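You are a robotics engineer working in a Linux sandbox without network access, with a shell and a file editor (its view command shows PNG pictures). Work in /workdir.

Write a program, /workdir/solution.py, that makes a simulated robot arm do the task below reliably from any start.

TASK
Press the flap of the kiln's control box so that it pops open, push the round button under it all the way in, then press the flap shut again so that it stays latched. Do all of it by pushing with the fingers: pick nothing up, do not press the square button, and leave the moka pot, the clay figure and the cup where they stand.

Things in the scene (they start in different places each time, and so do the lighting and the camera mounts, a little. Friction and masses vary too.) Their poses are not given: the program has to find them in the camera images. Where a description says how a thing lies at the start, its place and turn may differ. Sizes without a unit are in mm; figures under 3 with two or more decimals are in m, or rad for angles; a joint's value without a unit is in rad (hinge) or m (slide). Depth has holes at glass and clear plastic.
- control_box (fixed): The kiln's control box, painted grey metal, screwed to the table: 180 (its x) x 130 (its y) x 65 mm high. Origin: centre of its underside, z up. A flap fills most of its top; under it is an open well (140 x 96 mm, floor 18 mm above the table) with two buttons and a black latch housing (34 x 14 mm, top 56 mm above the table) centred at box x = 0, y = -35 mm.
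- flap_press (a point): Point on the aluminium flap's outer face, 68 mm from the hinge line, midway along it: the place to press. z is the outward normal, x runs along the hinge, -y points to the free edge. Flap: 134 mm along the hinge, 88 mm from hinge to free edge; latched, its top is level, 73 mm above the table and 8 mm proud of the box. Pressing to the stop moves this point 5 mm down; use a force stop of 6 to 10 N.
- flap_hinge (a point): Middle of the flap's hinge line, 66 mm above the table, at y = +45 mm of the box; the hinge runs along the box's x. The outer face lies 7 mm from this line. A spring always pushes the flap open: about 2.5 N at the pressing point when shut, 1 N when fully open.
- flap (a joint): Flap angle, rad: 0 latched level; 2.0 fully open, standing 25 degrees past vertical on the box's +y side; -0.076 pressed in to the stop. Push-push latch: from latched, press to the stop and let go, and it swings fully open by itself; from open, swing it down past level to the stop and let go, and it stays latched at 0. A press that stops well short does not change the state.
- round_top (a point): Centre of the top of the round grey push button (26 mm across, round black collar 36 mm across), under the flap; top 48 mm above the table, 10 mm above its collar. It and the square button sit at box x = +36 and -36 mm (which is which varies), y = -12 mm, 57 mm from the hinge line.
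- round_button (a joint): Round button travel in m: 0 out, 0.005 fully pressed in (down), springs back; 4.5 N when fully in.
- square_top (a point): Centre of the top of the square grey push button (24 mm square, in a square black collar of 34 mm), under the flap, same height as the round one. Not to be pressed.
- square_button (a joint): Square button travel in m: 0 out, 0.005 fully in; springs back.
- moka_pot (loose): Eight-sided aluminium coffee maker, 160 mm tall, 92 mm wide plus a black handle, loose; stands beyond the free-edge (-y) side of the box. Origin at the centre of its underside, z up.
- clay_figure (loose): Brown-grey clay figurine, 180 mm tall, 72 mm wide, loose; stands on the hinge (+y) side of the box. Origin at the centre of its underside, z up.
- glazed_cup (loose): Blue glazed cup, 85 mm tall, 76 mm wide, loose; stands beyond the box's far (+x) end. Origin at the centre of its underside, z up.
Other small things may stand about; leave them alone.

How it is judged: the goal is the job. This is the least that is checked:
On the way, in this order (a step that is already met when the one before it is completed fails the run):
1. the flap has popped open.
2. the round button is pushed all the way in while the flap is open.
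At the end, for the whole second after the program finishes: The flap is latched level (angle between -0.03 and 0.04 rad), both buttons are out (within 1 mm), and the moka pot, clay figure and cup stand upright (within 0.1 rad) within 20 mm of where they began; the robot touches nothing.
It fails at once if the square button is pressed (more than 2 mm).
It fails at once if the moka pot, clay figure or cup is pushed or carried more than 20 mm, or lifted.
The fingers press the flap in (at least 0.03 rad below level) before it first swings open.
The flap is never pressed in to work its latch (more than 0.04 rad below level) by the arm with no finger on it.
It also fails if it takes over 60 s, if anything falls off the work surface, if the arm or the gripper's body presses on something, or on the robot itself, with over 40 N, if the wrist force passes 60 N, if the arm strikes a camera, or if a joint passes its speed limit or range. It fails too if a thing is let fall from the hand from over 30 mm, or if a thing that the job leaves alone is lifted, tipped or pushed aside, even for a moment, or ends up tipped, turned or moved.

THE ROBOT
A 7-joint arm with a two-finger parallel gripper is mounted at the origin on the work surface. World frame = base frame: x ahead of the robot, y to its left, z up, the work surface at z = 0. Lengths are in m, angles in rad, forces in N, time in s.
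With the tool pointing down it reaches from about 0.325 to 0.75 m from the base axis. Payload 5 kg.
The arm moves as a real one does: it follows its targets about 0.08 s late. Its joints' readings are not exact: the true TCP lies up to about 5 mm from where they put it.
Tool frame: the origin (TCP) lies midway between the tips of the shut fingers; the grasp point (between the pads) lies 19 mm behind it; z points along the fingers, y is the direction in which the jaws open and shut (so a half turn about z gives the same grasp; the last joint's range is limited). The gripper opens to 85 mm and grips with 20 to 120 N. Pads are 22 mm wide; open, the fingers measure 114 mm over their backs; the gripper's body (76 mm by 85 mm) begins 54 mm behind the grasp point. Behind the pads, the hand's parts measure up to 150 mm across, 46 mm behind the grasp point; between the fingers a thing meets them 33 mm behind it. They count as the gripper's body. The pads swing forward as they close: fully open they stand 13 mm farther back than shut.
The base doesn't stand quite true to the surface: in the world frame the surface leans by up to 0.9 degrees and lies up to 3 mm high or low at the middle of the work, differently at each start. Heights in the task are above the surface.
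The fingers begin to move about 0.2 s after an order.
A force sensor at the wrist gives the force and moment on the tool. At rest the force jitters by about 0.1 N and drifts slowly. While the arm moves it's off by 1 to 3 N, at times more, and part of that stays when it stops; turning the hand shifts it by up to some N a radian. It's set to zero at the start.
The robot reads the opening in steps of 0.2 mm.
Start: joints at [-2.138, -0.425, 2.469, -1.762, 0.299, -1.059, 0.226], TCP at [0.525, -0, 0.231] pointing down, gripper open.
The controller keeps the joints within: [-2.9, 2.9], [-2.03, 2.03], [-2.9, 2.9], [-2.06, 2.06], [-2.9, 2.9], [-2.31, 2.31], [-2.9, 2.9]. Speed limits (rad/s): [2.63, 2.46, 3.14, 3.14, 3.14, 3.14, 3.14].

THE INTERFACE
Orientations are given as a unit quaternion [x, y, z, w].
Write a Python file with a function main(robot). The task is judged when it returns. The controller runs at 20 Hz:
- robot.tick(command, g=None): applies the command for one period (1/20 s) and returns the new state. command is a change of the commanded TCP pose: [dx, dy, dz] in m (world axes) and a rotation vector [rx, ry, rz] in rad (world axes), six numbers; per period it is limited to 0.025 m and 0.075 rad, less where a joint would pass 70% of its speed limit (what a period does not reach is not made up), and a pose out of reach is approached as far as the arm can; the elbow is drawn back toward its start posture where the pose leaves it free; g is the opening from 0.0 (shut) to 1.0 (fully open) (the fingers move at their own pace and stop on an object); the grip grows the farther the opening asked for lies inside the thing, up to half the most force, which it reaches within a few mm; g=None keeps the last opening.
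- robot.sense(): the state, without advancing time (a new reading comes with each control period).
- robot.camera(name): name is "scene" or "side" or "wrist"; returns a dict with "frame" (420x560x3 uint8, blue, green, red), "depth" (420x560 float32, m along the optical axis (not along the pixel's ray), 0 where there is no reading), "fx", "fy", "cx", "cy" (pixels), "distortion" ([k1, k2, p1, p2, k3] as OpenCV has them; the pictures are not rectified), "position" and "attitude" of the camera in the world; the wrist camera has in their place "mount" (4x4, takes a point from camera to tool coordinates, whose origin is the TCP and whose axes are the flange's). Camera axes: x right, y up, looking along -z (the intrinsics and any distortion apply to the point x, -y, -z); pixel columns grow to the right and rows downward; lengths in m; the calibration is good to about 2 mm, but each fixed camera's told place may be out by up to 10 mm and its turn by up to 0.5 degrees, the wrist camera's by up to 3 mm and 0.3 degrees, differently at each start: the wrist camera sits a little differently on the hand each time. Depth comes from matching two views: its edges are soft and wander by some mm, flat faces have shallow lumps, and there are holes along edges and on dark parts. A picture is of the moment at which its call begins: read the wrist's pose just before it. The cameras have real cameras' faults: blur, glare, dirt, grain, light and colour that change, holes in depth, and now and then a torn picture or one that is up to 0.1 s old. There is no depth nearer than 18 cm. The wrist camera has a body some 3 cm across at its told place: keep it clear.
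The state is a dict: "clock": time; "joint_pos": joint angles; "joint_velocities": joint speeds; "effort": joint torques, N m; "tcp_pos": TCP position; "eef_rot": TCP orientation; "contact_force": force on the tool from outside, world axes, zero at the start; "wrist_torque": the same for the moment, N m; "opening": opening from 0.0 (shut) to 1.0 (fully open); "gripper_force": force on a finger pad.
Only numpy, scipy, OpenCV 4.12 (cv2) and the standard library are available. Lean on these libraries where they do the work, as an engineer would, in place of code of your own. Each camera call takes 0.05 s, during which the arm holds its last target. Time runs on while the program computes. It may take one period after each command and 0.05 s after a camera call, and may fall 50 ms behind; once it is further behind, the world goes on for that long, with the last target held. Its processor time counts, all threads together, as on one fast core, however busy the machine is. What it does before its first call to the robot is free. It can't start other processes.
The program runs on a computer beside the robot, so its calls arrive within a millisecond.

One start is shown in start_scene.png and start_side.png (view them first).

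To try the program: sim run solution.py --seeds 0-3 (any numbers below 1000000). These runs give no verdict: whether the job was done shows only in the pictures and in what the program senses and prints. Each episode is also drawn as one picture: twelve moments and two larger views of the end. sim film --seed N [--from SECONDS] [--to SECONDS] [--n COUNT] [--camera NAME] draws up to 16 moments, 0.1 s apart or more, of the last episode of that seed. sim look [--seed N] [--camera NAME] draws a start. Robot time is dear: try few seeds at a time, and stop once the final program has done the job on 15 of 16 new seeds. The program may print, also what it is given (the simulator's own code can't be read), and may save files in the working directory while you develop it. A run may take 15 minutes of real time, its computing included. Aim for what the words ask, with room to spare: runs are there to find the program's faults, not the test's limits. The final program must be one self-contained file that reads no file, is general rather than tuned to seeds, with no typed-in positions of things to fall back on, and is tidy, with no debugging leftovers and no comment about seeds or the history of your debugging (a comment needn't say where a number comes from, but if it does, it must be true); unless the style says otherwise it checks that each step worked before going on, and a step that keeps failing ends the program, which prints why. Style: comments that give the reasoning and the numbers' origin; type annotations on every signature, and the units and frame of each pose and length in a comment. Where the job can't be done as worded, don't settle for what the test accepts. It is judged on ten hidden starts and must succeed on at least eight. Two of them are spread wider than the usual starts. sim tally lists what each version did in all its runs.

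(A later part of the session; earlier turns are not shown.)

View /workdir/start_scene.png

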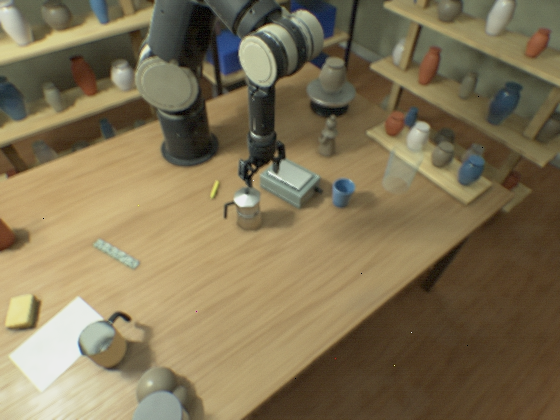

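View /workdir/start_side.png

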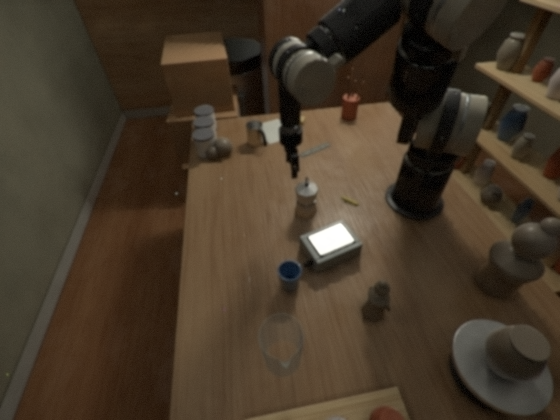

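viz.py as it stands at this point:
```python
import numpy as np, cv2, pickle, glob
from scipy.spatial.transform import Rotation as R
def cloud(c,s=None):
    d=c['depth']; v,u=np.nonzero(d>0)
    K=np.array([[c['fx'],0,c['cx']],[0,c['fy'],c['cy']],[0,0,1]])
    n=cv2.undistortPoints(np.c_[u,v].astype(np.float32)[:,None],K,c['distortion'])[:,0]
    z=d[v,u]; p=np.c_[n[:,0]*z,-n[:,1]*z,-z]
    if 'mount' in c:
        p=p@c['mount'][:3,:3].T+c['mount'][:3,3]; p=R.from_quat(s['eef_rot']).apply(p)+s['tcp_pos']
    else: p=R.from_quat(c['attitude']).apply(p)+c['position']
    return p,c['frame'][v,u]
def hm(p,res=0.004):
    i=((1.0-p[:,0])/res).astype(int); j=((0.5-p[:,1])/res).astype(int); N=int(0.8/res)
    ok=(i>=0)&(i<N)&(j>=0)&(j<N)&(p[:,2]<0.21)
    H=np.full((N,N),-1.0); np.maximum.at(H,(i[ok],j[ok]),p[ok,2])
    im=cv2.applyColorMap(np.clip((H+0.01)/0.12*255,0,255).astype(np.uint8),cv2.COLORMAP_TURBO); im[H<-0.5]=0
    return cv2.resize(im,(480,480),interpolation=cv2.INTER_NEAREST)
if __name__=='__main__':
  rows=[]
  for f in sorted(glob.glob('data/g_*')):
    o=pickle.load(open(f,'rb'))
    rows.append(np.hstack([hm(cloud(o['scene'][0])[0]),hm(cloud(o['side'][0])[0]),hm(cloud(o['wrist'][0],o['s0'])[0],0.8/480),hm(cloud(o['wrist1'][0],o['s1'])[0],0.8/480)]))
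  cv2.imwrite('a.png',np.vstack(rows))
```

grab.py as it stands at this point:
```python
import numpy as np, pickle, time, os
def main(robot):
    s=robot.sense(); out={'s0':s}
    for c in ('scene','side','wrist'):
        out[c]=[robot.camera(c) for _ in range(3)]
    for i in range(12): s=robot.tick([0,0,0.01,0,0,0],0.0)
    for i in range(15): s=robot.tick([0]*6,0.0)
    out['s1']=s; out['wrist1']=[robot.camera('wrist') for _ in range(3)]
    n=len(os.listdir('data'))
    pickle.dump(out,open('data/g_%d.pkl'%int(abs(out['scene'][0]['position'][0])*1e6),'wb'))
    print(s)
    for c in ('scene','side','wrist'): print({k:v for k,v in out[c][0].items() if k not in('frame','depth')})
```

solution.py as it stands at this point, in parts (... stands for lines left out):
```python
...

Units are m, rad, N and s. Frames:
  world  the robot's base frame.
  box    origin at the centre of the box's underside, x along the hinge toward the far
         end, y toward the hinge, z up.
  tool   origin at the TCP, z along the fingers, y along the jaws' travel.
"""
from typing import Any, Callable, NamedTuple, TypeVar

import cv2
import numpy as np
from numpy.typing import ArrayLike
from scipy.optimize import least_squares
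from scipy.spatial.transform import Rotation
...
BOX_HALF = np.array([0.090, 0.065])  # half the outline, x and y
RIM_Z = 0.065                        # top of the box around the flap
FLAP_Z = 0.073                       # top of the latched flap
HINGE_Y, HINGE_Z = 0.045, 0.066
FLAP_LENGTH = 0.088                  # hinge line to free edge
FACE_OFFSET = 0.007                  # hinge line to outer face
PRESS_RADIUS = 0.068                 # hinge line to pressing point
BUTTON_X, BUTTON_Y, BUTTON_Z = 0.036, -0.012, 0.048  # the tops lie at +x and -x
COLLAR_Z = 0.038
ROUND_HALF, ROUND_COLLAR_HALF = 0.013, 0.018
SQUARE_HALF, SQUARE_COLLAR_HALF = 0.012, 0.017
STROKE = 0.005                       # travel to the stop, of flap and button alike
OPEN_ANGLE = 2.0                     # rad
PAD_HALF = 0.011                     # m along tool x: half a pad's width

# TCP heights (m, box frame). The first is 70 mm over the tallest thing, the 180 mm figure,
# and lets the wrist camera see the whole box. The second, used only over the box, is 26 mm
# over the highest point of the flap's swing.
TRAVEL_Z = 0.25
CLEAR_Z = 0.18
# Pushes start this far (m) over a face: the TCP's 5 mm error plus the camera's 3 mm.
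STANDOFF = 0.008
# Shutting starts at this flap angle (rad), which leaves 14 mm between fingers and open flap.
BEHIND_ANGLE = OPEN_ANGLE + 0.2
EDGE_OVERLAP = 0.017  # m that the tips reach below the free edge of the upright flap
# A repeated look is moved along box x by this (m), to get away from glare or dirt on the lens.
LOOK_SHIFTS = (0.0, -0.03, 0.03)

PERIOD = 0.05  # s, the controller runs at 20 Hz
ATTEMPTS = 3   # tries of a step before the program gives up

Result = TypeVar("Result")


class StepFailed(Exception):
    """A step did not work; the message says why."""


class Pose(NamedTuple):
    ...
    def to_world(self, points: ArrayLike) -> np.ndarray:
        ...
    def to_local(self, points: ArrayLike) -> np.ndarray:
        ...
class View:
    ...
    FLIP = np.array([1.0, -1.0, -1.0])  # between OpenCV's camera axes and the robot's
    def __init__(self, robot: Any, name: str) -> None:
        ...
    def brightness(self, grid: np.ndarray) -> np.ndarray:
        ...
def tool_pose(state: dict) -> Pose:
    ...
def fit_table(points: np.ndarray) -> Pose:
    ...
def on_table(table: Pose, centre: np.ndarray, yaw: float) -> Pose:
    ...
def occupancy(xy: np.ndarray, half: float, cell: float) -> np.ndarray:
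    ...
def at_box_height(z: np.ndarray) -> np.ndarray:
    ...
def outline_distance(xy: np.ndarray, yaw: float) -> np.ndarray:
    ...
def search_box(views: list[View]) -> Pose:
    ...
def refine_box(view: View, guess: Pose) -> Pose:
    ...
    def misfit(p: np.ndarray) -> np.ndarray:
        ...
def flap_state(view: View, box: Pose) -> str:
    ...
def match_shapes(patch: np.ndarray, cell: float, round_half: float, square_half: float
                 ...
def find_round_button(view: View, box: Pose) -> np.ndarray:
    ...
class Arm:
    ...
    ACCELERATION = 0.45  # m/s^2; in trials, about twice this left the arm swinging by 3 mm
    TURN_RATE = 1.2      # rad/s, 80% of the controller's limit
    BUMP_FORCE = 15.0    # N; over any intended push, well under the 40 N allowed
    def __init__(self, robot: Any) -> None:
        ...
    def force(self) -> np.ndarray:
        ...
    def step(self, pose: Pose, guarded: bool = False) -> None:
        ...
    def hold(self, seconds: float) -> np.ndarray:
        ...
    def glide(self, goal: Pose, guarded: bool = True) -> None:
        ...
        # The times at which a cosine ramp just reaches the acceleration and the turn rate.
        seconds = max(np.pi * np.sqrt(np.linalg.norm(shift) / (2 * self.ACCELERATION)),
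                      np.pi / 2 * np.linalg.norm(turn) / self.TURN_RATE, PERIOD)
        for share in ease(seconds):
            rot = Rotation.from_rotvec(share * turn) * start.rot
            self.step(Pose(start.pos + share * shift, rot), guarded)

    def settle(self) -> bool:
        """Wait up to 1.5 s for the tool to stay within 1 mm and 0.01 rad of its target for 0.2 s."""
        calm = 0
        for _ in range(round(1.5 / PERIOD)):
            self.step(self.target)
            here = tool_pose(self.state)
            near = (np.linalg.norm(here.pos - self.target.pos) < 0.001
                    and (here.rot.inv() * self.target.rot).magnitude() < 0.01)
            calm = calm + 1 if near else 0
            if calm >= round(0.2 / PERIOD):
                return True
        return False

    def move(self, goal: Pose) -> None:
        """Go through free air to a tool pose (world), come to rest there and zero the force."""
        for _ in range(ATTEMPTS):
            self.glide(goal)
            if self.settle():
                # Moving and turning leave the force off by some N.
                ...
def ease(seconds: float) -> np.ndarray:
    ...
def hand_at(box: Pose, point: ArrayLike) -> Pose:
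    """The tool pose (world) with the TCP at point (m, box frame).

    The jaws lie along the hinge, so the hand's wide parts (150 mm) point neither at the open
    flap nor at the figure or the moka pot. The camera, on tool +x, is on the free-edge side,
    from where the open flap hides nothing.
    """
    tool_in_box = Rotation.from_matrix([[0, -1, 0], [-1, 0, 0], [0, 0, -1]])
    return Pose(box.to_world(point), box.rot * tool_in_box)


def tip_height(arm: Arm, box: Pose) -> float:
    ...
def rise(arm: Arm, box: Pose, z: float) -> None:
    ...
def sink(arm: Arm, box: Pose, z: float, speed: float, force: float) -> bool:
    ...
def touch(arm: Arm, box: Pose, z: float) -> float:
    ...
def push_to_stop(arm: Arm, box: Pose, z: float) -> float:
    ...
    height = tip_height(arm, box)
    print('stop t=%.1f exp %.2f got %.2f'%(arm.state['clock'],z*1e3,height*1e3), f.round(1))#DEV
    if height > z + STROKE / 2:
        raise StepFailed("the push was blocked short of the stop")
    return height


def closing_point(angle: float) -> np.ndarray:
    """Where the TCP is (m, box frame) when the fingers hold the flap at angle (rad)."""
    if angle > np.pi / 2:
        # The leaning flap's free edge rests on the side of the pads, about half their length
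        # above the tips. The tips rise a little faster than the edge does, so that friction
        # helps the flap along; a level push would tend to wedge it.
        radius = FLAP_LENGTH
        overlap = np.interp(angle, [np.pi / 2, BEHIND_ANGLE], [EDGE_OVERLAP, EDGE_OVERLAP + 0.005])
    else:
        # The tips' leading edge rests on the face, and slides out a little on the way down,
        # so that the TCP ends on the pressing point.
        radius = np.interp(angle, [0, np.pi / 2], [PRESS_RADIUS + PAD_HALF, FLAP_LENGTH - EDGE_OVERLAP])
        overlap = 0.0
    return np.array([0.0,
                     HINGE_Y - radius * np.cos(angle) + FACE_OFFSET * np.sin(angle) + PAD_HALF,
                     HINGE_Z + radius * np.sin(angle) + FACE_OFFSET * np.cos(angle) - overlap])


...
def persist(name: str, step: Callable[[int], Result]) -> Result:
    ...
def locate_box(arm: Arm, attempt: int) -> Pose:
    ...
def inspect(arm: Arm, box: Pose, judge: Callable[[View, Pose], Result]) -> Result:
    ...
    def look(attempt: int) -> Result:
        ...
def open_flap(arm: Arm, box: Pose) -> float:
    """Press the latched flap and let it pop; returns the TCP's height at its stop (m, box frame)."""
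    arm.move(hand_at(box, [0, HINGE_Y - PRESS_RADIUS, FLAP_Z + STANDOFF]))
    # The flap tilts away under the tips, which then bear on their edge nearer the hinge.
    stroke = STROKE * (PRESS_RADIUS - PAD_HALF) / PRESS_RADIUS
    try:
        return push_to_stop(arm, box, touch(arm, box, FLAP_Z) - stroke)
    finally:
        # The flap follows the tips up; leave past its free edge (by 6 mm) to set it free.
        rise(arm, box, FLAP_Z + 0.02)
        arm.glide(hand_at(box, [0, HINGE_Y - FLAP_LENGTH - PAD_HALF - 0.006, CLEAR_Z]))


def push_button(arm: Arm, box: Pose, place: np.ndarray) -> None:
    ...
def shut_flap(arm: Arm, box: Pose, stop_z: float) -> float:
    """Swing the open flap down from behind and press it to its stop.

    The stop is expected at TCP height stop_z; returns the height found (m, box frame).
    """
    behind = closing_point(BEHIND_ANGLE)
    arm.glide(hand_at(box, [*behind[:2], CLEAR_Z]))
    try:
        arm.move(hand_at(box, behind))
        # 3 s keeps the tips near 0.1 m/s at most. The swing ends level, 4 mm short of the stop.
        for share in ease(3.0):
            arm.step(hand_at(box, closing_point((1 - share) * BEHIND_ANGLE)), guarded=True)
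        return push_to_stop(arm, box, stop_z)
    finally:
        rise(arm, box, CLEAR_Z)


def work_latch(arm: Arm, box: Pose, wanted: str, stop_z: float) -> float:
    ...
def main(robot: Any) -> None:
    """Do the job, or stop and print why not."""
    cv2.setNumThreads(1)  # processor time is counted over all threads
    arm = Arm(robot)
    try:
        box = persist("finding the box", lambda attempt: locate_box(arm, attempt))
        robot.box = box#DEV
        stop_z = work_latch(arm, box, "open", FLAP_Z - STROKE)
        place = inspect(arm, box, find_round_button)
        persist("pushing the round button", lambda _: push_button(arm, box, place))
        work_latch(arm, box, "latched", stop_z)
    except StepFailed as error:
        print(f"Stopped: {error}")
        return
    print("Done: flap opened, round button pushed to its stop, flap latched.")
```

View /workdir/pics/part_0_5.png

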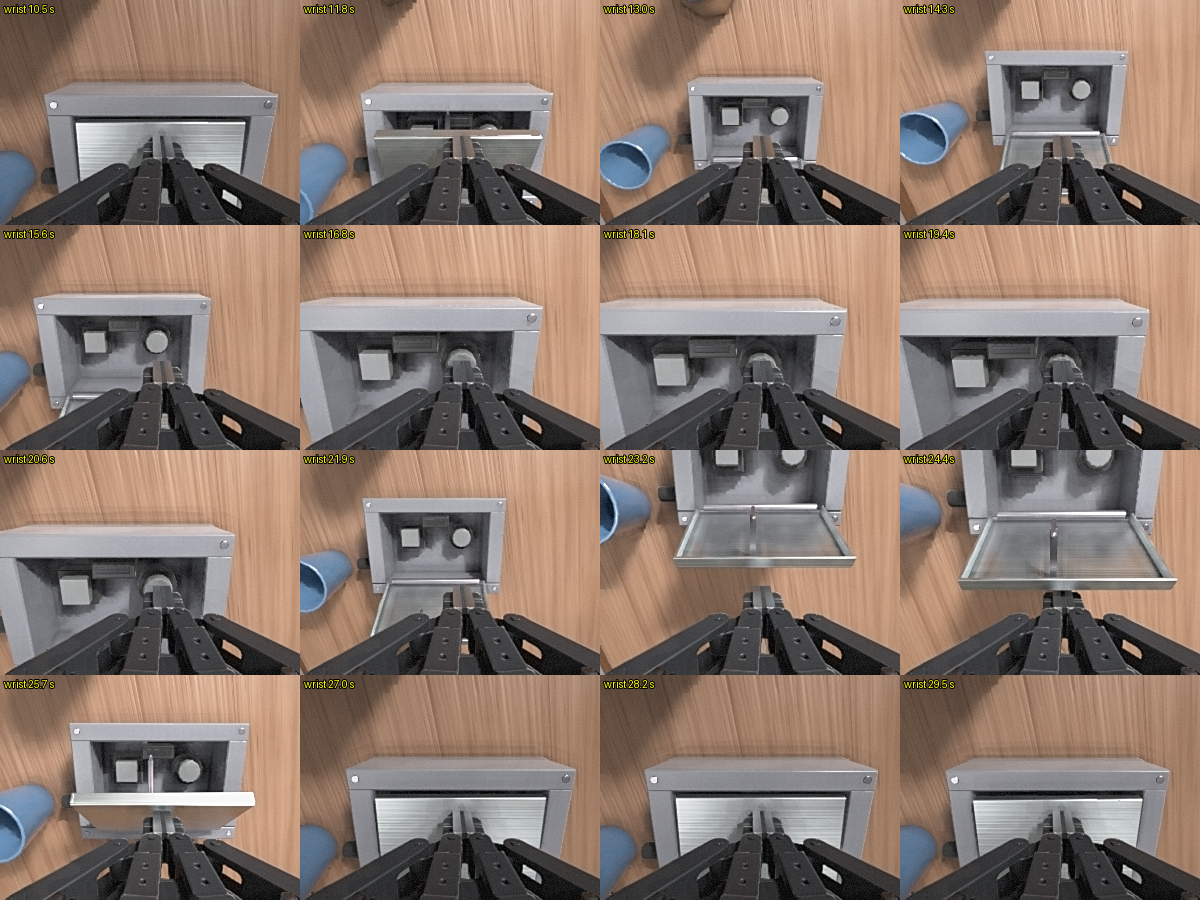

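```bash
cd /workdir; cat > an.py <<'E'
import pickle,glob,numpy as np
from scipy.spatial.transform import Rotation as R
from viz import cloud
np.set_printoptions(precision=2,suppress=True,linewidth=200)
for f in sorted(glob.glob('data/r_*')):
    o=pickle.load(open(f,'rb')); p,q=o['box']; Rm=R.from_quat(q)
    J=np.array([s['joint_pos'] for c,s in o['log']])
    print(f[7:14],p[:2],'bear %.0f yaw %.0f'%(np.degrees(np.arctan2(p[1],p[0])),np.degrees(Rm.as_rotvec()[2])),J.min(0),J.max(0))
    P=np.vstack([(cloud(c,s)[0]-p)@Rm.as_matrix() for n,s,c in o['cams'][:2]])
    P=P[(abs(P[:,0])<.13)&(P[:,2]>.11)&(P[:,2]<.175)&(abs(P[:,1])<.35)]
    print('    fig',np.median(P[P[:,1]>0],0)[:2],'moka',np.median(P[P[:,1]<0],0)[:2])
E
python3 an.py
```

```text
1127443 [ 0.58 -0.02] bear -2 yaw -10 [-2.48 -0.8   2.19 -1.76  0.23 -1.28  0.23] [-2.07 -0.31  2.72 -1.5   0.59 -0.75  2.03]
    fig [0.02 0.25] moka [-0.04 -0.21]
1131037 [ 0.54 -0.  ] bear -0 yaw -5 [-2.42 -0.82  2.09 -1.86  0.3  -1.13  0.23] [-1.94 -0.42  2.73 -1.67  0.57 -0.64  2.  ]
    fig [0.03 0.28] moka [ 0.03 -0.2 ]
1135688 [ 0.64 -0.03] bear -3 yaw -12 [-2.59 -0.9   2.28 -1.76  0.3  -1.32  0.23] [-2.14 -0.42  2.75 -1.23  0.62 -0.75  2.03]
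    fig [0.01 0.27] moka [ 0.07 -0.2 ]
1142609 [ 0.59 -0.03] bear -3 yaw 1 [-2.54 -0.92  2.22 -1.76  0.3  -1.22  0.23] [-2.13 -0.42  2.74 -1.4   0.58 -0.79  1.83]
    fig [0.04 0.26] moka [ 0.04 -0.22]
1143562 [0.44 0.23] bear 27 yaw 34 [-2.14 -0.73  2.05 -1.96  0.21 -1.28  0.23] [-1.32 -0.25  2.61 -1.63  0.65 -0.65  1.7 ]
    fig [0.01 0.24] moka [ 0.05 -0.24]
1151576 [ 0.53 -0.06] bear -6 yaw -26 [-2.52 -0.81  2.08 -1.89  0.3  -1.2   0.23] [-2.07 -0.42  2.72 -1.61  0.61 -0.66  2.24]
    fig [0.07 0.24] moka [ 0.06 -0.19]
```

```bash
cd /workdir; python3 - <<'E'
import pickle,glob,numpy as np
L=[s for f in glob.glob('data/r_*') for c,s in pickle.load(open(f,'rb'))['log']]
P=np.array([s['tcp_pos'] for s in L]); J=np.array([s['joint_pos'] for s in L]); r=np.hypot(P[:,0],P[:,1]); z=P[:,2]
A=np.c_[np.cos(J[:,3]),np.sin(J[:,3]),np.ones(len(r)),z]; b=r*r+z*z
for cols in ([0,2,3],[0,1,2,3]):
    k=np.zeros(4);k[cols]=np.linalg.lstsq(A[:,cols],b,rcond=None)[0]; print(k,(A@k-b).std(), r.min())
    for zz in (.043,.07,.11,.18,.25): print(zz,np.sqrt(k@[np.cos(-2.06),np.sin(-2.06),1,zz]-zz*zz))
E
cat > grab.py <<'E'
E
python3 - <<'E'
s=open('/workdir/solution.py').read()
s+='''
def main(robot):
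    b=search_box([View(robot,n) for n in ("scene","side","wrist")]); p=b.pos
    print('BOX r=%.3f bear %.0f yaw %.0f'%(np.hypot(*p[:2]),np.degrees(np.arctan2(p[1],p[0])),np.degrees(b.rot.as_rotvec()[2])),p.round(3))
'''
open('/workdir/grab.py','w').write(s)
E
sim run grab.py --seeds 12,15,19,24,28,30,31,33 | grep -E "^seed.*ran|BOX|search|rror"
```

```text
[0.29109014 0.         0.36582979 0.07002309] 0.004638535041236051 0.4797779056009843
0.043 0.47979349824457024
0.07 0.4785827245826175
0.11 0.4739645004563747
0.18 0.4574319224592384
0.25 0.42900533758526666
[ 0.28068855 -0.12835563  0.23904463  0.07060782] 0.004060292429870308 0.4797779056009843
0.043 0.4707761567873144
0.07 0.46955894286795935
0.11 0.4648762345626143
0.18 0.4480540821935825
0.25 0.4190405799914279
seed 12: ran (1.58 s, 0.13 s of it while the program computed)
    search 1.3755658864974976
    BOX r=0.473 bear 5 yaw -10 [0.471 0.045 0.002]
seed 15: ran (1.57 s, 0.12 s of it while the program computed)
    search 1.2947454452514648
    BOX r=0.499 bear 19 yaw -25 [0.471 0.165 0.002]
seed 19: ran (1.6 s, 0.15 s of it while the program computed)
    search 1.2235198020935059
    BOX r=0.503 bear 16 yaw -15 [0.483 0.141 0.001]
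seed 24: ran (1.6 s, 0.15 s of it while the program computed)
    search 1.2230716943740845
    BOX r=0.498 bear -6 yaw 20 [ 0.495 -0.051 -0.001]
seed 28: ran (1.62 s, 0.17 s of it while the program computed)
    search 1.3534945249557495
    BOX r=0.645 bear 1 yaw -40 [0.645 0.015 0.005]
seed 30: ran (1.62 s, 0.17 s of it while the program computed)
    search 1.3141473531723022
    BOX r=0.465 bear -1 yaw -5 [ 0.465 -0.009 -0.004]
seed 31: ran (1.62 s, 0.17 s of it while the program computed)
    search 1.367443561553955
    BOX r=0.605 bear -9 yaw 20 [ 0.597 -0.099  0.002]
seed 33: ran (1.57 s, 0.12 s of it while the program computed)
    search 1.2529939413070679
    BOX r=0.452 bear 9 yaw 10 [0.447 0.069 0.   ]
```

```bash
cd /workdir; python3 - <<'E'
s=open('solution.py').read()
def rep(a,b):
    global s
    assert s.count(a)==1,a
    s=s.replace(a,b)
rep('''# Pushes start this far (m) over a face: the TCP's 5 mm error plus the camera's 3 mm.
STANDOFF = 0.008''','''# Pushes start this far (m) over a face: the TCP's 5 mm error, the camera's 3 mm, 2 mm to spare.
STANDOFF = 0.010''')
a=s.index('def sink('); b=s.index('def closing_point')
s=s[:a]+'''def sink(arm: Arm, box: Pose, z: float, speed: float, force: float) -> Optional[float]:
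    """Lower the TCP at speed (m/s) until it is pushed back by force (N), or down to height z.

    Returns the height at which the force came, None if it did not; heights in m, box frame.
    """
    up = box.rot.apply([0, 0, 1])
    while box.to_local(arm.target.pos)[2] > z:
        arm.step(Pose(arm.target.pos - up * speed * PERIOD, arm.target.rot))
        height = tip_height(arm, box)
        # Motion alone can give a false force, so most of it has to last at rest.
        if arm.force()[2] > force and arm.hold(0.2)[2] > 0.85 * force:
            return height
    return None


def touch(arm: Arm, box: Pose, z: float) -> float:
    """Feel for a face expected at height z; returns the TCP's height on it (m, box frame)."""
    # 1 N is ten times the sensor's jitter and less than the flap's or the button's spring.
    height = sink(arm, box, z - STANDOFF, FEEL_SPEED, 1.0)
    if height is None:
        raise StepFailed("the fingers felt nothing where the face should be")
    return height


def push_to_stop(arm: Arm, box: Pose, z: float) -> float:
    """Push a sprung part to its stop, expected at TCP height z.

    Returns the TCP's height at the stop; heights in m, box frame.
    """
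    # Only the last 1.2 mm is crept. All force limits lie in the task's range of 6 to 10 N.
    height = sink(arm, box, z + 0.0012, FEEL_SPEED, 8.0)
    if height is None:
        # The stop shows as a rise over the spring's force, whatever the sensor's offset.
        spring = arm.hold(0.15)[2]
        height = sink(arm, box, z - 0.004, CREEP_SPEED, np.clip(spring + 2.5, 6.0, 9.0))
    if height is None:
        raise StepFailed("no stop was felt")
    print('stop t=%.1f exp %.2f got %.2f'%(arm.state['clock'],z*1e3,height*1e3), arm.force().round(1))#DEV
    # In trials the stop lay within 0.5 mm of the expected height; three times that is allowed.
    if height > z + 0.0015:
        raise StepFailed("the push was blocked short of the stop")
    return height


'''+s[b:]
rep("NamedTuple, TypeVar","NamedTuple, Optional, TypeVar")
rep('''LOOK_SHIFTS = (0.0, -0.03, 0.03)
''','''LOOK_SHIFTS = (0.0, -0.03, 0.03)

# Speeds of pushing (m/s). On a hard stop the arm was measured to be some 40 N/mm stiff, and it
# runs on for about 0.1 s, so a stop is met at a creep, which overshoots by about 3 N.
FEEL_SPEED = 0.006
CREEP_SPEED = 0.0007
''')
rep('''half a pad's width
''','''half a pad's width
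# The pressed flap tilts away under the tips, which then bear on their edge nearer the hinge.
FLAP_STROKE = STROKE * (PRESS_RADIUS - PAD_HALF) / PRESS_RADIUS
''')
rep('''    # The flap tilts away under the tips, which then bear on their edge nearer the hinge.
    stroke = STROKE * (PRESS_RADIUS - PAD_HALF) / PRESS_RADIUS
''','')
rep("FLAP_Z) - stroke)","FLAP_Z) - FLAP_STROKE)")
rep('"open", FLAP_Z - STROKE)','"open", FLAP_Z - FLAP_STROKE)')
rep('''    behind = closing_point(BEHIND_ANGLE)
''','''    # The felt stop tells how far the camera's heights are off (m, box frame).
    correction = np.array([0, 0, stop_z - (FLAP_Z - FLAP_STROKE)])
    behind = closing_point(BEHIND_ANGLE) + correction
''')
rep('''            arm.step(hand_at(box, closing_point((1 - share) * BEHIND_ANGLE)), guarded=True)
''','''            point = closing_point((1 - share) * BEHIND_ANGLE) + correction
            arm.step(hand_at(box, point), guarded=True)
''')
rep('''    return Pose(box.to_world(point), box.rot * tool_in_box)
''','''    # The last joint reads about 1.9 rad plus the box's clockwise turn from its bearing, and
    # ends at 2.9. So the hand follows that turn up to 0.7 rad only, and stays askew beyond.
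    clockwise = np.arctan2(box.pos[1], box.pos[0]) - box.rot.as_rotvec()[2]
    skew = Rotation.from_euler("z", max(clockwise - 0.7, 0.0))
    return Pose(box.to_world(point), box.rot * skew * tool_in_box)
''')
open('solution.py','w').write(s)
E
rm data/r_*; cat solution.py wrap.txt > dev.py; sim run dev.py --seeds 15,30,33; python3 an.py
```

```text
seed 15: ran (40.04 s, 0.14 s of it while the program computed)
  peaks (forces smoothed over 0.04 s; joint_speed as a share of its limit): {'wrist_N': 9.29, 'joint_speed': 0.35}
  printed:
    search 1.2947454452514648
    refine [ 0.0112 -0.0002  0.0051 -0.0005] 1.0
    refine [-0.0003  0.0006  0.0047 -0.0004] 1.0
    resync [0.00035188 0.00106625 0.00102444]
    stop t=12.0 exp 67.91 got 67.43 [-1.8 -2.2  7.8]
    state 11397 [0.017  0.0188 0.0486]
    resync [-0.00011866 -0.0009991  -0.00077425]
    button [ 0.036 -0.012] -0.101 [-0.0005 -0.0015] -0.16 [ 0.0005 -0.0015]
    button [-0.036 -0.012] 0.133 [ 0.     -0.0015] 0.109 [-0.0005  0.0005]
    resync [7.21265993e-05 1.27330469e-03 8.19014687e-04]
    resync [-3.68737617e-05 -1.39498754e-03 -9.19461119e-04]
    stop t=27.3 exp 41.79 got 41.86 [-0.6  1.4  9.1]
    stop t=36.5 exp 67.43 got 67.63 [-3.2 -2.5  7.2]
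    state 16653 [0.072  0.073  0.0742]
    Done: flap opened, round button pushed to its stop, flap latched.
    rec 1125208
seed 30: ran (34.01 s, 0.16 s of it while the program computed)
  peaks (forces smoothed over 0.04 s; joint_speed as a share of its limit): {'wrist_N': 9.19, 'joint_speed': 0.64}
  printed:
    search 1.3141473531723022
    refine [ 0.006  -0.0005 -0.0309 -0.0001] 1.0
    refine [ 0.0001 -0.0003  0.0035 -0.0003] 1.0
    stop t=10.4 exp 71.53 got 71.30 [-2.3 -3.7  7.7]
    state 11324 [0.017  0.0188 0.0491]
    button [ 0.036 -0.012] -0.104 [-0.001  0.   ] -0.171 [-0.0005  0.0005]
    button [-0.036 -0.012] 0.145 [-0.0005 -0.0005] 0.113 [-0.0015  0.0015]
    stop t=20.3 exp 45.58 got 45.69 [-1.2 -3.2  8.8]
    stop t=30.4 exp 71.30 got 70.93 [-1.3 -2.7  7.2]
    state 16574 [0.0716 0.0727 0.0738]
    Done: flap opened, round button pushed to its stop, flap latched.
    rec 1117590
seed 33: ran (34.17 s, 0.07 s of it while the program computed)
  peaks (forces smoothed over 0.04 s; joint_speed as a share of its limit): {'wrist_N': 8.51, 'joint_speed': 0.33}
  printed:
    search 1.2529939413070679
    refine [ 0.0098 -0.0023  0.0211 -0.0005] 1.0
    refine [-0.0002  0.0003 -0.0051 -0.0005] 1.0
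    stop t=10.8 exp 69.44 got 68.87 [-0.6 -1.4  7.7]
    state 11332 [0.0167 0.0184 0.0484]
    button [ 0.036 -0.012] 0.159 [ 0.    -0.001] 0.128 [0.0005 0.0005]
    button [-0.036 -0.012] -0.097 [ 0.0005 -0.0005] -0.164 [-0.0005 -0.0005]
    stop t=21.0 exp 43.31 got 43.47 [-0.1  1.9  7.9]
    stop t=30.6 exp 68.87 got 68.87 [-0.  -2.4  8.1]
    state 16613 [0.0715 0.0726 0.0737]
    Done: flap opened, round button pushed to its stop, flap latched.
    rec 1153977
seed 15 drawn, picture: /workdir/pics/film_20_15.png
seed 30 drawn, picture: /workdir/pics/film_20_30.png
seed 33 drawn, picture: /workdir/pics/film_20_33.png
3 run
1117590 [ 0.47 -0.01] bear -1 yaw -7 [-2.28 -1.98  1.1  -2.06  0.3  -2.04  0.23] [-1.73 -0.42  2.47 -1.76  1.85 -0.68  1.54]
    fig [0.05 0.27] moka [ 0.01 -0.22]
1125208 [0.48 0.16] bear 18 yaw -24 [-2.14 -0.8   1.99 -2.05  0.3  -1.19  0.23] [-1.56 -0.43  2.66 -1.58  0.82 -0.55  2.43]
    fig [-0.02  0.27] moka [ 0.06 -0.24]
1153977 [0.46 0.07] bear 9 yaw 11 [-2.14 -0.87  1.83 -2.04  0.3  -1.14  0.23] [-1.53 -0.4   2.47 -1.76  0.89 -0.68  1.54]
    fig [-0.04  0.27] moka [ 0.01 -0.25]
```

View /workdir/pics/film_20_30.png

```bash
cd /workdir; python3 - <<'E'
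import pickle,numpy as np
np.set_printoptions(precision=3,suppress=True,linewidth=200)
for k,a,b,n in ((1117590,0,34,10),(1125208,4,25,10)):
  o=pickle.load(open('data/r_%d.pkl'%k,'rb'))
  for c,s in o['log'][::n]:
    if a<s['clock']<b: print('%.1f'%s['clock'],s['tcp_pos'],s['joint_pos'])
  print()
E
```

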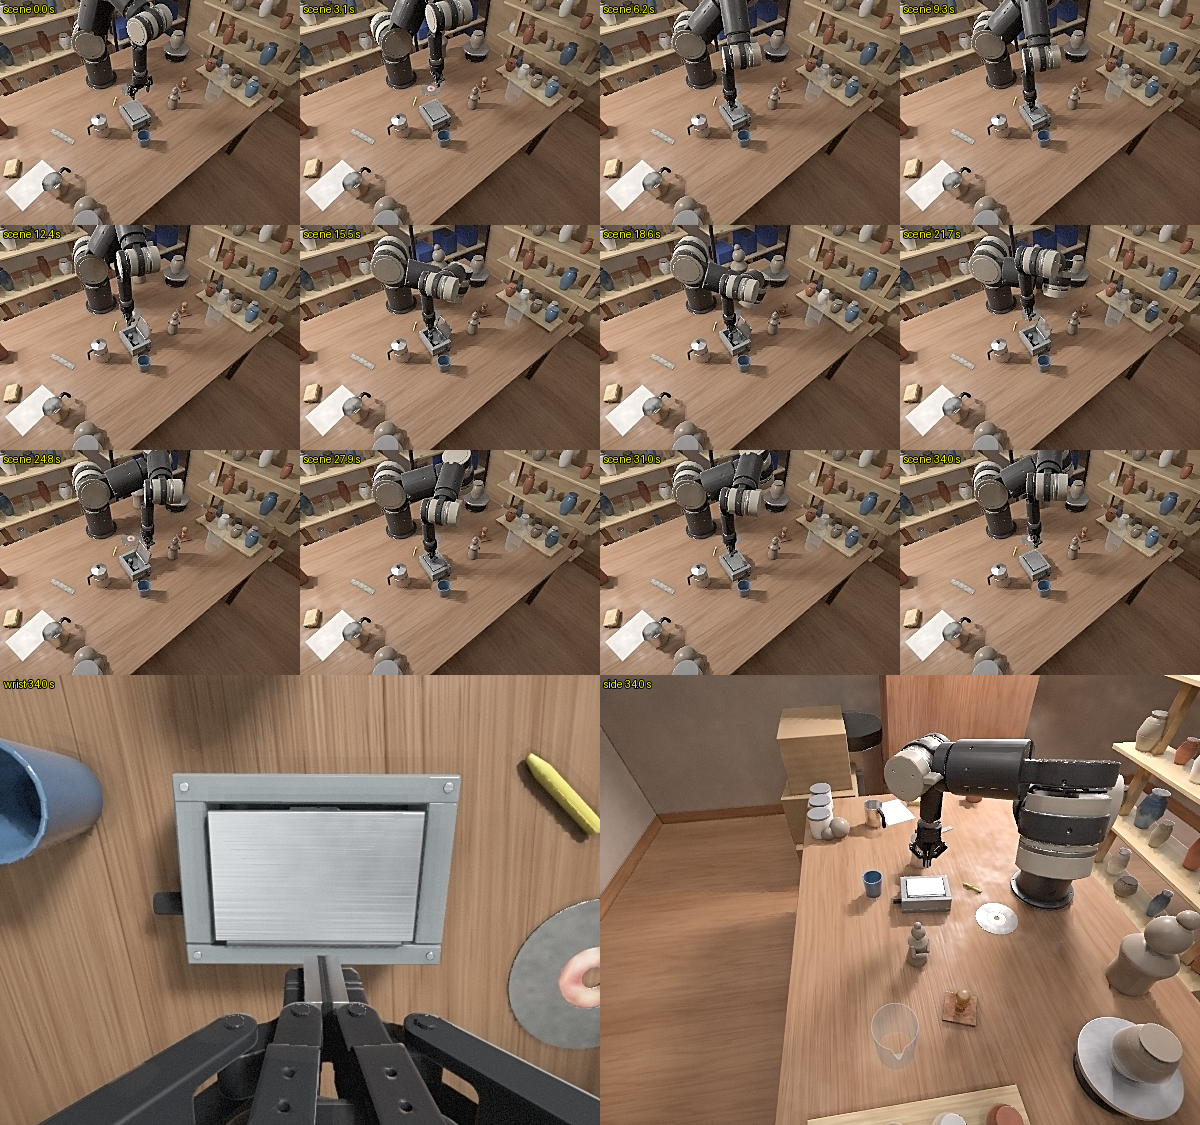

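```text
0.4 [ 0.525 -0.     0.231] [-2.138 -0.425  2.47  -1.763  0.299 -1.059  0.226]
0.9 [0.518 0.002 0.233] [-2.08  -0.421  2.398 -1.791  0.325 -1.054  0.391]
1.4 [0.499 0.01  0.238] [-1.921 -0.431  2.193 -1.856  0.408 -1.048  0.803]
1.9 [0.478 0.019 0.243] [-1.781 -0.519  1.958 -1.901  0.55  -1.073  1.214]
2.4 [0.464 0.023 0.246] [-1.735 -0.606  1.834 -1.918  0.654 -1.113  1.459]
2.9 [0.462 0.024 0.246] [-1.732 -0.614  1.823 -1.92   0.666 -1.119  1.488]
3.4 [0.47  0.024 0.245] [-1.76  -0.64   1.847 -1.89   0.668 -1.132  1.53 ]
4.0 [0.47  0.025 0.245] [-1.755 -0.625  1.855 -1.895  0.658 -1.121  1.538]
4.5 [0.469 0.004 0.184] [-1.873 -0.665  2.017 -1.986  0.732 -0.954  1.462]
5.0 [ 0.466 -0.027  0.098] [-2.071 -0.78   2.247 -2.044  0.898 -0.753  1.301]
5.5 [ 0.467 -0.031  0.08 ] [-2.113 -0.806  2.298 -2.047  0.941 -0.71   1.257]
6.0 [ 0.467 -0.032  0.079] [-2.113 -0.809  2.298 -2.047  0.942 -0.71   1.257]
6.5 [ 0.467 -0.032  0.078] [-2.116 -0.812  2.302 -2.047  0.945 -0.706  1.255]
7.0 [ 0.467 -0.032  0.075] [-2.122 -0.816  2.311 -2.047  0.95  -0.7    1.251]
7.5 [ 0.467 -0.033  0.072] [-2.127 -0.82   2.32  -2.047  0.956 -0.693  1.248]
8.0 [ 0.467 -0.033  0.07 ] [-2.13  -0.823  2.325 -2.047  0.959 -0.689  1.246]
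8.5 [ 0.467 -0.033  0.069] [-2.132 -0.825  2.328 -2.047  0.961 -0.687  1.245]
9.0 [ 0.467 -0.033  0.068] [-2.133 -0.825  2.329 -2.047  0.962 -0.686  1.244]
9.5 [ 0.467 -0.033  0.068] [-2.133 -0.825  2.33  -2.046  0.962 -0.685  1.244]
10.0 [ 0.467 -0.033  0.068] [-2.134 -0.826  2.331 -2.046  0.963 -0.684  1.244]
10.5 [ 0.467 -0.033  0.067] [-2.134 -0.826  2.331 -2.046  0.963 -0.684  1.243]
11.0 [ 0.468 -0.03   0.09 ] [-2.095 -0.791  2.268 -2.045  0.925 -0.732  1.266]
11.5 [ 0.464 -0.048  0.128] [-2.069 -0.735  2.164 -2.037  0.845 -0.816  1.281]
12.0 [ 0.461 -0.068  0.176] [-2.033 -0.666  2.034 -2.005  0.748 -0.927  1.295]
12.5 [ 0.464 -0.035  0.176] [-1.961 -0.688  2.018 -1.999  0.768 -0.942  1.344]
13.0 [0.469 0.002 0.176] [-1.892 -0.714  2.006 -1.985  0.791 -0.958  1.4  ]
13.5 [0.469 0.001 0.176] [-1.894 -0.712  2.006 -1.985  0.791 -0.958  1.401]
14.1 [ 0.455 -0.006  0.176] [-1.874 -0.704  1.976 -2.027  0.804 -0.95   1.365]
14.6 [ 0.43  -0.019  0.172] [-1.889 -0.914  1.792 -2.06   1.023 -1.086  1.084]
15.1 [ 0.434 -0.009  0.12 ] [-2.028 -1.322  1.654 -2.06   1.419 -1.378  0.755]
15.6 [ 0.432 -0.021  0.054] [-2.182 -1.888  1.37  -2.06   1.772 -1.867  0.648]
16.1 [ 0.435 -0.015  0.055] [-2.185 -1.892  1.358 -2.06   1.787 -1.888  0.652]
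16.6 [ 0.433 -0.017  0.053] [-2.186 -1.901  1.357 -2.06   1.787 -1.888  0.652]
17.1 [ 0.433 -0.018  0.05 ] [-2.192 -1.921  1.345 -2.06   1.801 -1.906  0.656]
17.6 [ 0.433 -0.017  0.047] [-2.198 -1.94   1.334 -2.06   1.816 -1.924  0.659]
18.1 [ 0.433 -0.018  0.045] [-2.202 -1.953  1.326 -2.06   1.826 -1.935  0.662]
18.6 [ 0.433 -0.017  0.042] [-2.207 -1.971  1.316 -2.06   1.84  -1.952  0.667]
19.1 [ 0.433 -0.018  0.042] [-2.208 -1.975  1.313 -2.06   1.843 -1.956  0.668]
19.6 [ 0.433 -0.017  0.041] [-2.209 -1.978  1.311 -2.06   1.846 -1.958  0.669]
20.1 [ 0.433 -0.017  0.041] [-2.209 -1.98   1.31  -2.06   1.847 -1.96   0.669]
20.6 [ 0.432 -0.018  0.047] [-2.213 -1.971  1.298 -2.06   1.831 -1.965  0.666]
21.1 [ 0.428 -0.018  0.119] [-2.256 -1.818  1.183 -2.026  1.668 -2.003  0.648]
21.6 [ 0.43  -0.016  0.175] [-2.278 -1.704  1.105 -1.935  1.553 -2.035  0.651]
22.1 [0.444 0.017 0.175] [-2.213 -1.712  1.1   -1.883  1.574 -2.04   0.77 ]
22.6 [0.474 0.09  0.174] [-2.033 -1.63   1.216 -1.782  1.556 -1.907  1.017]
23.1 [0.481 0.106 0.166] [-1.92  -1.481  1.415 -1.795  1.455 -1.681  1.094]
23.6 [0.481 0.104 0.114] [-1.88  -1.467  1.586 -1.858  1.476 -1.506  1.091]
24.1 [0.482 0.104 0.11 ] [-1.867 -1.419  1.642 -1.868  1.451 -1.437  1.103]
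24.6 [0.48  0.095 0.117] [-1.868 -1.363  1.669 -1.877  1.404 -1.395  1.103]
25.1 [0.476 0.062 0.133] [-1.91  -1.299  1.672 -1.899  1.348 -1.369  1.052]
25.6 [0.471 0.02  0.133] [-1.978 -1.275  1.687 -1.928  1.333 -1.342  0.962]
26.1 [ 0.468 -0.014  0.111] [-2.05  -1.286  1.739 -1.961  1.372 -1.292  0.865]
26.6 [ 0.467 -0.03   0.084] [-2.091 -1.316  1.797 -1.981  1.428 -1.246  0.805]
27.1 [ 0.467 -0.032  0.072] [-2.101 -1.331  1.821 -1.986  1.454 -1.229  0.787]
27.6 [ 0.467 -0.033  0.069] [-2.102 -1.335  1.827 -1.987  1.46  -1.225  0.784]
28.1 [ 0.467 -0.033  0.068] [-2.103 -1.335  1.827 -1.988  1.461 -1.225  0.784]
28.6 [ 0.467 -0.032  0.068] [-2.103 -1.335  1.828 -1.988  1.462 -1.224  0.783]
29.1 [ 0.467 -0.033  0.068] [-2.103 -1.336  1.829 -1.988  1.463 -1.224  0.783]
29.6 [ 0.467 -0.033  0.067] [-2.103 -1.337  1.83  -1.988  1.464 -1.223  0.783]
30.1 [ 0.467 -0.033  0.067] [-2.103 -1.337  1.83  -1.988  1.464 -1.223  0.782]
30.6 [ 0.467 -0.033  0.068] [-2.103 -1.337  1.829 -1.988  1.463 -1.224  0.783]
31.1 [ 0.466 -0.031  0.128] [-2.081 -1.255  1.713 -1.954  1.336 -1.307  0.842]
31.6 [ 0.465 -0.031  0.176] [-2.065 -1.195  1.622 -1.907  1.238 -1.383  0.892]
32.1 [ 0.468 -0.003  0.176] [-2.008 -1.205  1.619 -1.899  1.241 -1.391  0.952]
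32.6 [0.469 0.001 0.176] [-1.998 -1.191  1.629 -1.898  1.233 -1.379  0.971]

4.4 [0.492 0.186 0.251] [-1.648 -0.528  2.165 -1.731  0.49  -1.124  2.318]
4.9 [0.489 0.179 0.229] [-1.675 -0.513  2.232 -1.787  0.473 -1.049  2.332]
5.4 [0.478 0.154 0.143] [-1.789 -0.595  2.395 -1.937  0.565 -0.805  2.241]
5.9 [0.471 0.137 0.084] [-1.888 -0.678  2.524 -1.997  0.653 -0.65   2.159]
6.4 [0.471 0.139 0.084] [-1.887 -0.675  2.526 -1.998  0.655 -0.647  2.157]
6.9 [0.471 0.139 0.084] [-1.887 -0.675  2.526 -1.998  0.655 -0.647  2.157]
7.4 [0.471 0.139 0.084] [-1.887 -0.675  2.526 -1.998  0.655 -0.647  2.157]
7.9 [0.471 0.137 0.082] [-1.889 -0.68   2.527 -1.998  0.656 -0.645  2.156]
8.4 [0.47  0.137 0.08 ] [-1.893 -0.684  2.533 -1.998  0.659 -0.64   2.154]
8.9 [0.47  0.137 0.077] [-1.898 -0.69   2.54  -1.998  0.663 -0.634  2.151]
9.4 [0.47  0.137 0.074] [-1.903 -0.695  2.547 -1.998  0.667 -0.627  2.149]
9.9 [0.47  0.137 0.072] [-1.906 -0.7    2.553 -1.998  0.671 -0.622  2.147]
10.4 [0.47  0.137 0.069] [-1.91  -0.704  2.558 -1.998  0.674 -0.616  2.144]
10.9 [0.47  0.137 0.068] [-1.912 -0.706  2.561 -1.998  0.676 -0.614  2.143]
11.4 [0.471 0.138 0.068] [-1.913 -0.707  2.562 -1.998  0.676 -0.613  2.143]
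11.9 [0.471 0.138 0.067] [-1.913 -0.707  2.563 -1.997  0.676 -0.613  2.143]
12.4 [0.471 0.137 0.084] [-1.887 -0.677  2.523 -1.997  0.654 -0.649  2.157]
12.9 [0.467 0.128 0.105] [-1.852 -0.635  2.464 -2.01   0.622 -0.696  2.168]
13.4 [0.457 0.108 0.167] [-1.729 -0.493  2.267 -2.04   0.536 -0.82   2.175]
13.9 [0.458 0.111 0.178] [-1.702 -0.488  2.231 -2.017  0.519 -0.861  2.19 ]
14.4 [0.481 0.16  0.179] [-1.723 -0.569  2.285 -1.889  0.546 -0.914  2.248]
14.9 [0.483 0.166 0.181] [-1.728 -0.567  2.298 -1.875  0.541 -0.919  2.264]
15.5 [0.483 0.165 0.18 ] [-1.73  -0.564  2.306 -1.877  0.532 -0.916  2.272]
16.0 [0.483 0.165 0.18 ] [-1.733 -0.559  2.313 -1.878  0.525 -0.914  2.28 ]
16.5 [0.483 0.165 0.18 ] [-1.735 -0.554  2.32  -1.879  0.518 -0.912  2.287]
17.0 [0.483 0.166 0.181] [-1.736 -0.547  2.326 -1.879  0.512 -0.91   2.294]
17.5 [0.468 0.162 0.18 ] [-1.689 -0.517  2.302 -1.936  0.503 -0.887  2.308]
18.0 [0.441 0.163 0.179] [-1.575 -0.474  2.225 -2.029  0.513 -0.851  2.307]
18.5 [0.442 0.161 0.121] [-1.693 -0.612  2.357 -2.052  0.668 -0.724  2.189]
19.0 [0.442 0.159 0.059] [-1.802 -0.735  2.509 -2.053  0.794 -0.593  2.1  ]
19.5 [0.443 0.165 0.059] [-1.802 -0.732  2.515 -2.051  0.799 -0.587  2.096]
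20.0 [0.443 0.165 0.059] [-1.802 -0.732  2.515 -2.051  0.799 -0.587  2.096]
20.5 [0.443 0.165 0.059] [-1.802 -0.732  2.515 -2.051  0.799 -0.587  2.096]
21.0 [0.442 0.163 0.057] [-1.802 -0.738  2.515 -2.051  0.799 -0.586  2.096]
21.5 [0.443 0.162 0.057] [-1.803 -0.738  2.515 -2.051  0.799 -0.586  2.097]
22.0 [0.443 0.162 0.057] [-1.803 -0.738  2.515 -2.051  0.799 -0.586  2.097]
22.5 [0.443 0.163 0.058] [-1.803 -0.734  2.515 -2.051  0.799 -0.586  2.097]
23.0 [0.442 0.164 0.057] [-1.804 -0.737  2.519 -2.051  0.801 -0.584  2.095]
23.5 [0.443 0.164 0.054] [-1.81  -0.742  2.527 -2.05   0.806 -0.577  2.092]
24.0 [0.443 0.164 0.051] [-1.816 -0.748  2.535 -2.049  0.811 -0.57   2.089]
24.5 [0.443 0.164 0.048] [-1.821 -0.753  2.543 -2.048  0.815 -0.564  2.086]
```

```bash
cd /workdir; python3 - <<'E'
s=open('solution.py').read()
def rep(a,b):
    global s
    assert s.count(a)==1,a
    s=s.replace(a,b)
rep('''# Pushes start this far (m) over a face: the TCP's 5 mm error, the camera's 3 mm, 2 mm to spare.
STANDOFF = 0.010''','''# Pushes start this far (m) over a face: 5 mm for the TCP's error, 3 mm for the camera's,
# and 4 mm for the corner of the tips, which hangs below the TCP when the hand leans.
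STANDOFF = 0.012''')
rep('''    return Pose(box.to_world(point), box.rot * skew * tool_in_box)
''','''    # With the wrist nearer to the base axis than about 0.47 m the elbow was seen to meet its
    # limit and swing down sideways. So for a near box the hand leans outward along the hinge,
    # by 0.42 rad at most, to keep the wrist (some 0.33 m up the hand) 0.51 m out even at the
    # job's nearest point (some 40 mm inside the box's centre).
    shortfall = 0.51 - (np.hypot(box.pos[0], box.pos[1]) - 0.04)
    lean = Rotation.from_euler("y", np.clip(shortfall / (0.33 * np.cos(followed)), 0.0, 0.42))
    return Pose(box.to_world(point), box.rot * skew * lean * tool_in_box)
''')
rep('''    skew = Rotation.from_euler("z", max(clockwise - 0.7, 0.0))
''','''    followed = min(clockwise, 0.7)
    skew = Rotation.from_euler("z", clockwise - followed)
''')
a=s.index('    def settle('); b=s.index('    def move(')
s=s[:a]+'''    def settle(self) -> bool:
        """Wait, 1.5 s at most, for the arm to stop swinging; True if it then is at its target."""
        track = []
        for _ in range(round(1.5 / PERIOD)):
            self.step(self.target)
            track.append(self.state["tcp_pos"])
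            if len(track) >= 6 and np.ptp(track[-6:], axis=0).max() < 0.0008:  # m, over 0.25 s
                break
        here = tool_pose(self.state)
        # The TCP sits up to some 2 mm off while the controller draws the elbow back.
        return (np.linalg.norm(here.pos - self.target.pos) < 0.003
                and (here.rot.inv() * self.target.rot).magnitude() < 0.02)

'''+s[b:]
open('solution.py','w').write(s)
f=s.replace("followed = min(clockwise, 0.7)","followed = clockwise-0.35").replace("shortfall = 0.51","shortfall = 0.7")
open('force.py','w').write(f+open('wrap.txt').read())
E
rm data/r_*; cat solution.py wrap.txt > dev.py; sim run dev.py --seeds 15,30; sim run force.py --seeds 33; python3 an.py
```

```text
seed 15: ran (37.86 s, 0.11 s of it while the program computed)
  peaks (forces smoothed over 0.04 s; joint_speed as a share of its limit): {'wrist_N': 9.21, 'joint_speed': 0.36}
  printed:
    search 1.2947454452514648
    refine [ 0.0116 -0.0012  0.0029 -0.0006] 1.0
    refine [-0.0003  0.0007  0.0029 -0.0005] 1.0
    stop t=12.8 exp 69.15 got 68.58 [-2.5 -4.3  7.9]
    state 11567 [0.0172 0.0189 0.0489]
    button [ 0.036 -0.012] -0.107 [-0.0005 -0.001 ] -0.173 [0.0005 0.0005]
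    button [-0.036 -0.012] 0.121 [ 0.0005 -0.001 ] 0.105 [-0.0005  0.0005]
    stop t=24.2 exp 43.35 got 43.32 [-0.1 -0.4  7. ]
    stop t=34.1 exp 68.58 got 68.63 [-2.7 -3.1  7.4]
    state 16739 [0.0719 0.073  0.0741]
    Done: flap opened, round button pushed to its stop, flap latched.
    rec 1125208
seed 30: ran (34.75 s, 0.1 s of it while the program computed)
  peaks (forces smoothed over 0.04 s; joint_speed as a share of its limit): {'wrist_N': 8.08, 'joint_speed': 0.3}
  printed:
    search 1.3141473531723022
    refine [ 0.0056 -0.0005 -0.0246 -0.0001] 1.0
    refine [-0.0001  0.0006 -0.0047 -0.    ] 1.0
    stop t=10.9 exp 72.94 got 72.37 [-0.6 -4.2  6.6]
    state 11692 [0.0173 0.0191 0.0494]
    button [ 0.036 -0.012] -0.109 [-0.0005 -0.0005] -0.186 [-0.0005  0.0005]
    button [-0.036 -0.012] 0.128 [-0.0005 -0.0005] 0.064 [-0.0005  0.0005]
    stop t=21.4 exp 47.42 got 47.37 [0.2 0.8 7.1]
    stop t=31.1 exp 72.37 got 72.43 [-1.8 -1.4  7. ]
    state 16928 [0.0723 0.0733 0.0744]
    Done: flap opened, round button pushed to its stop, flap latched.
    rec 1117590
seed 15 drawn, picture: /workdir/pics/film_22_15.png
seed 30 drawn, picture: /workdir/pics/film_22_30.png
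2 run
seed 33: ran (35.53 s, 0.07 s of it while the program computed)
  peaks (forces smoothed over 0.04 s; joint_speed as a share of its limit): {'wrist_N': 7.51, 'joint_speed': 0.34}
  printed:
    search 1.2529939413070679
    refine [ 0.0101 -0.0029  0.0216  0.0001] 1.0
    refine [ 0.0001  0.0005 -0.0013  0.0001] 1.0
    stop t=11.2 exp 71.74 got 70.78 [ 1. -3.  7.]
    state 12577 [0.0169 0.0186 0.0487]
    button [ 0.036 -0.012] 0.162 [0.001 0.   ] 0.133 [0.0005 0.0005]
    button [-0.036 -0.012] -0.104 [0.001 0.   ] -0.147 [0.0015 0.0015]
    stop t=22.2 exp 45.65 got 45.49 [ 2.1 -0.6  6.9]
    stop t=32.0 exp 70.78 got 70.80 [-0.7 -1.2  7.2]
    state 17320 [0.0716 0.0727 0.0738]
    Done: flap opened, round button pushed to its stop, flap latched.
    rec 1153977
seed 33 drawn, picture: /workdir/pics/film_23_33.png
1 run
1117590 [ 0.47 -0.01] bear -1 yaw -7 [-2.43 -0.77  2.18 -1.91  0.3  -1.39  0.23] [-2.04 -0.42  2.76 -1.63  0.59 -0.79  1.99]
    fig [0.05 0.27] moka [ 0.01 -0.22]
1125208 [0.48 0.16] bear 18 yaw -25 [-2.17 -0.82  2.19 -1.88  0.3  -1.4   0.23] [-1.89 -0.43  2.79 -1.37  0.71 -0.72  2.44]
    fig [-0.02  0.27] moka [ 0.06 -0.24]
1153977 [0.46 0.07] bear 9 yaw 11 [-2.26 -1.01  2.28 -1.76  0.3  -1.58  0.23] [-1.92 -0.42  2.73 -1.38  0.49 -1.06  1.6 ]
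    fig [-0.04  0.27] moka [ 0.01 -0.25]
```

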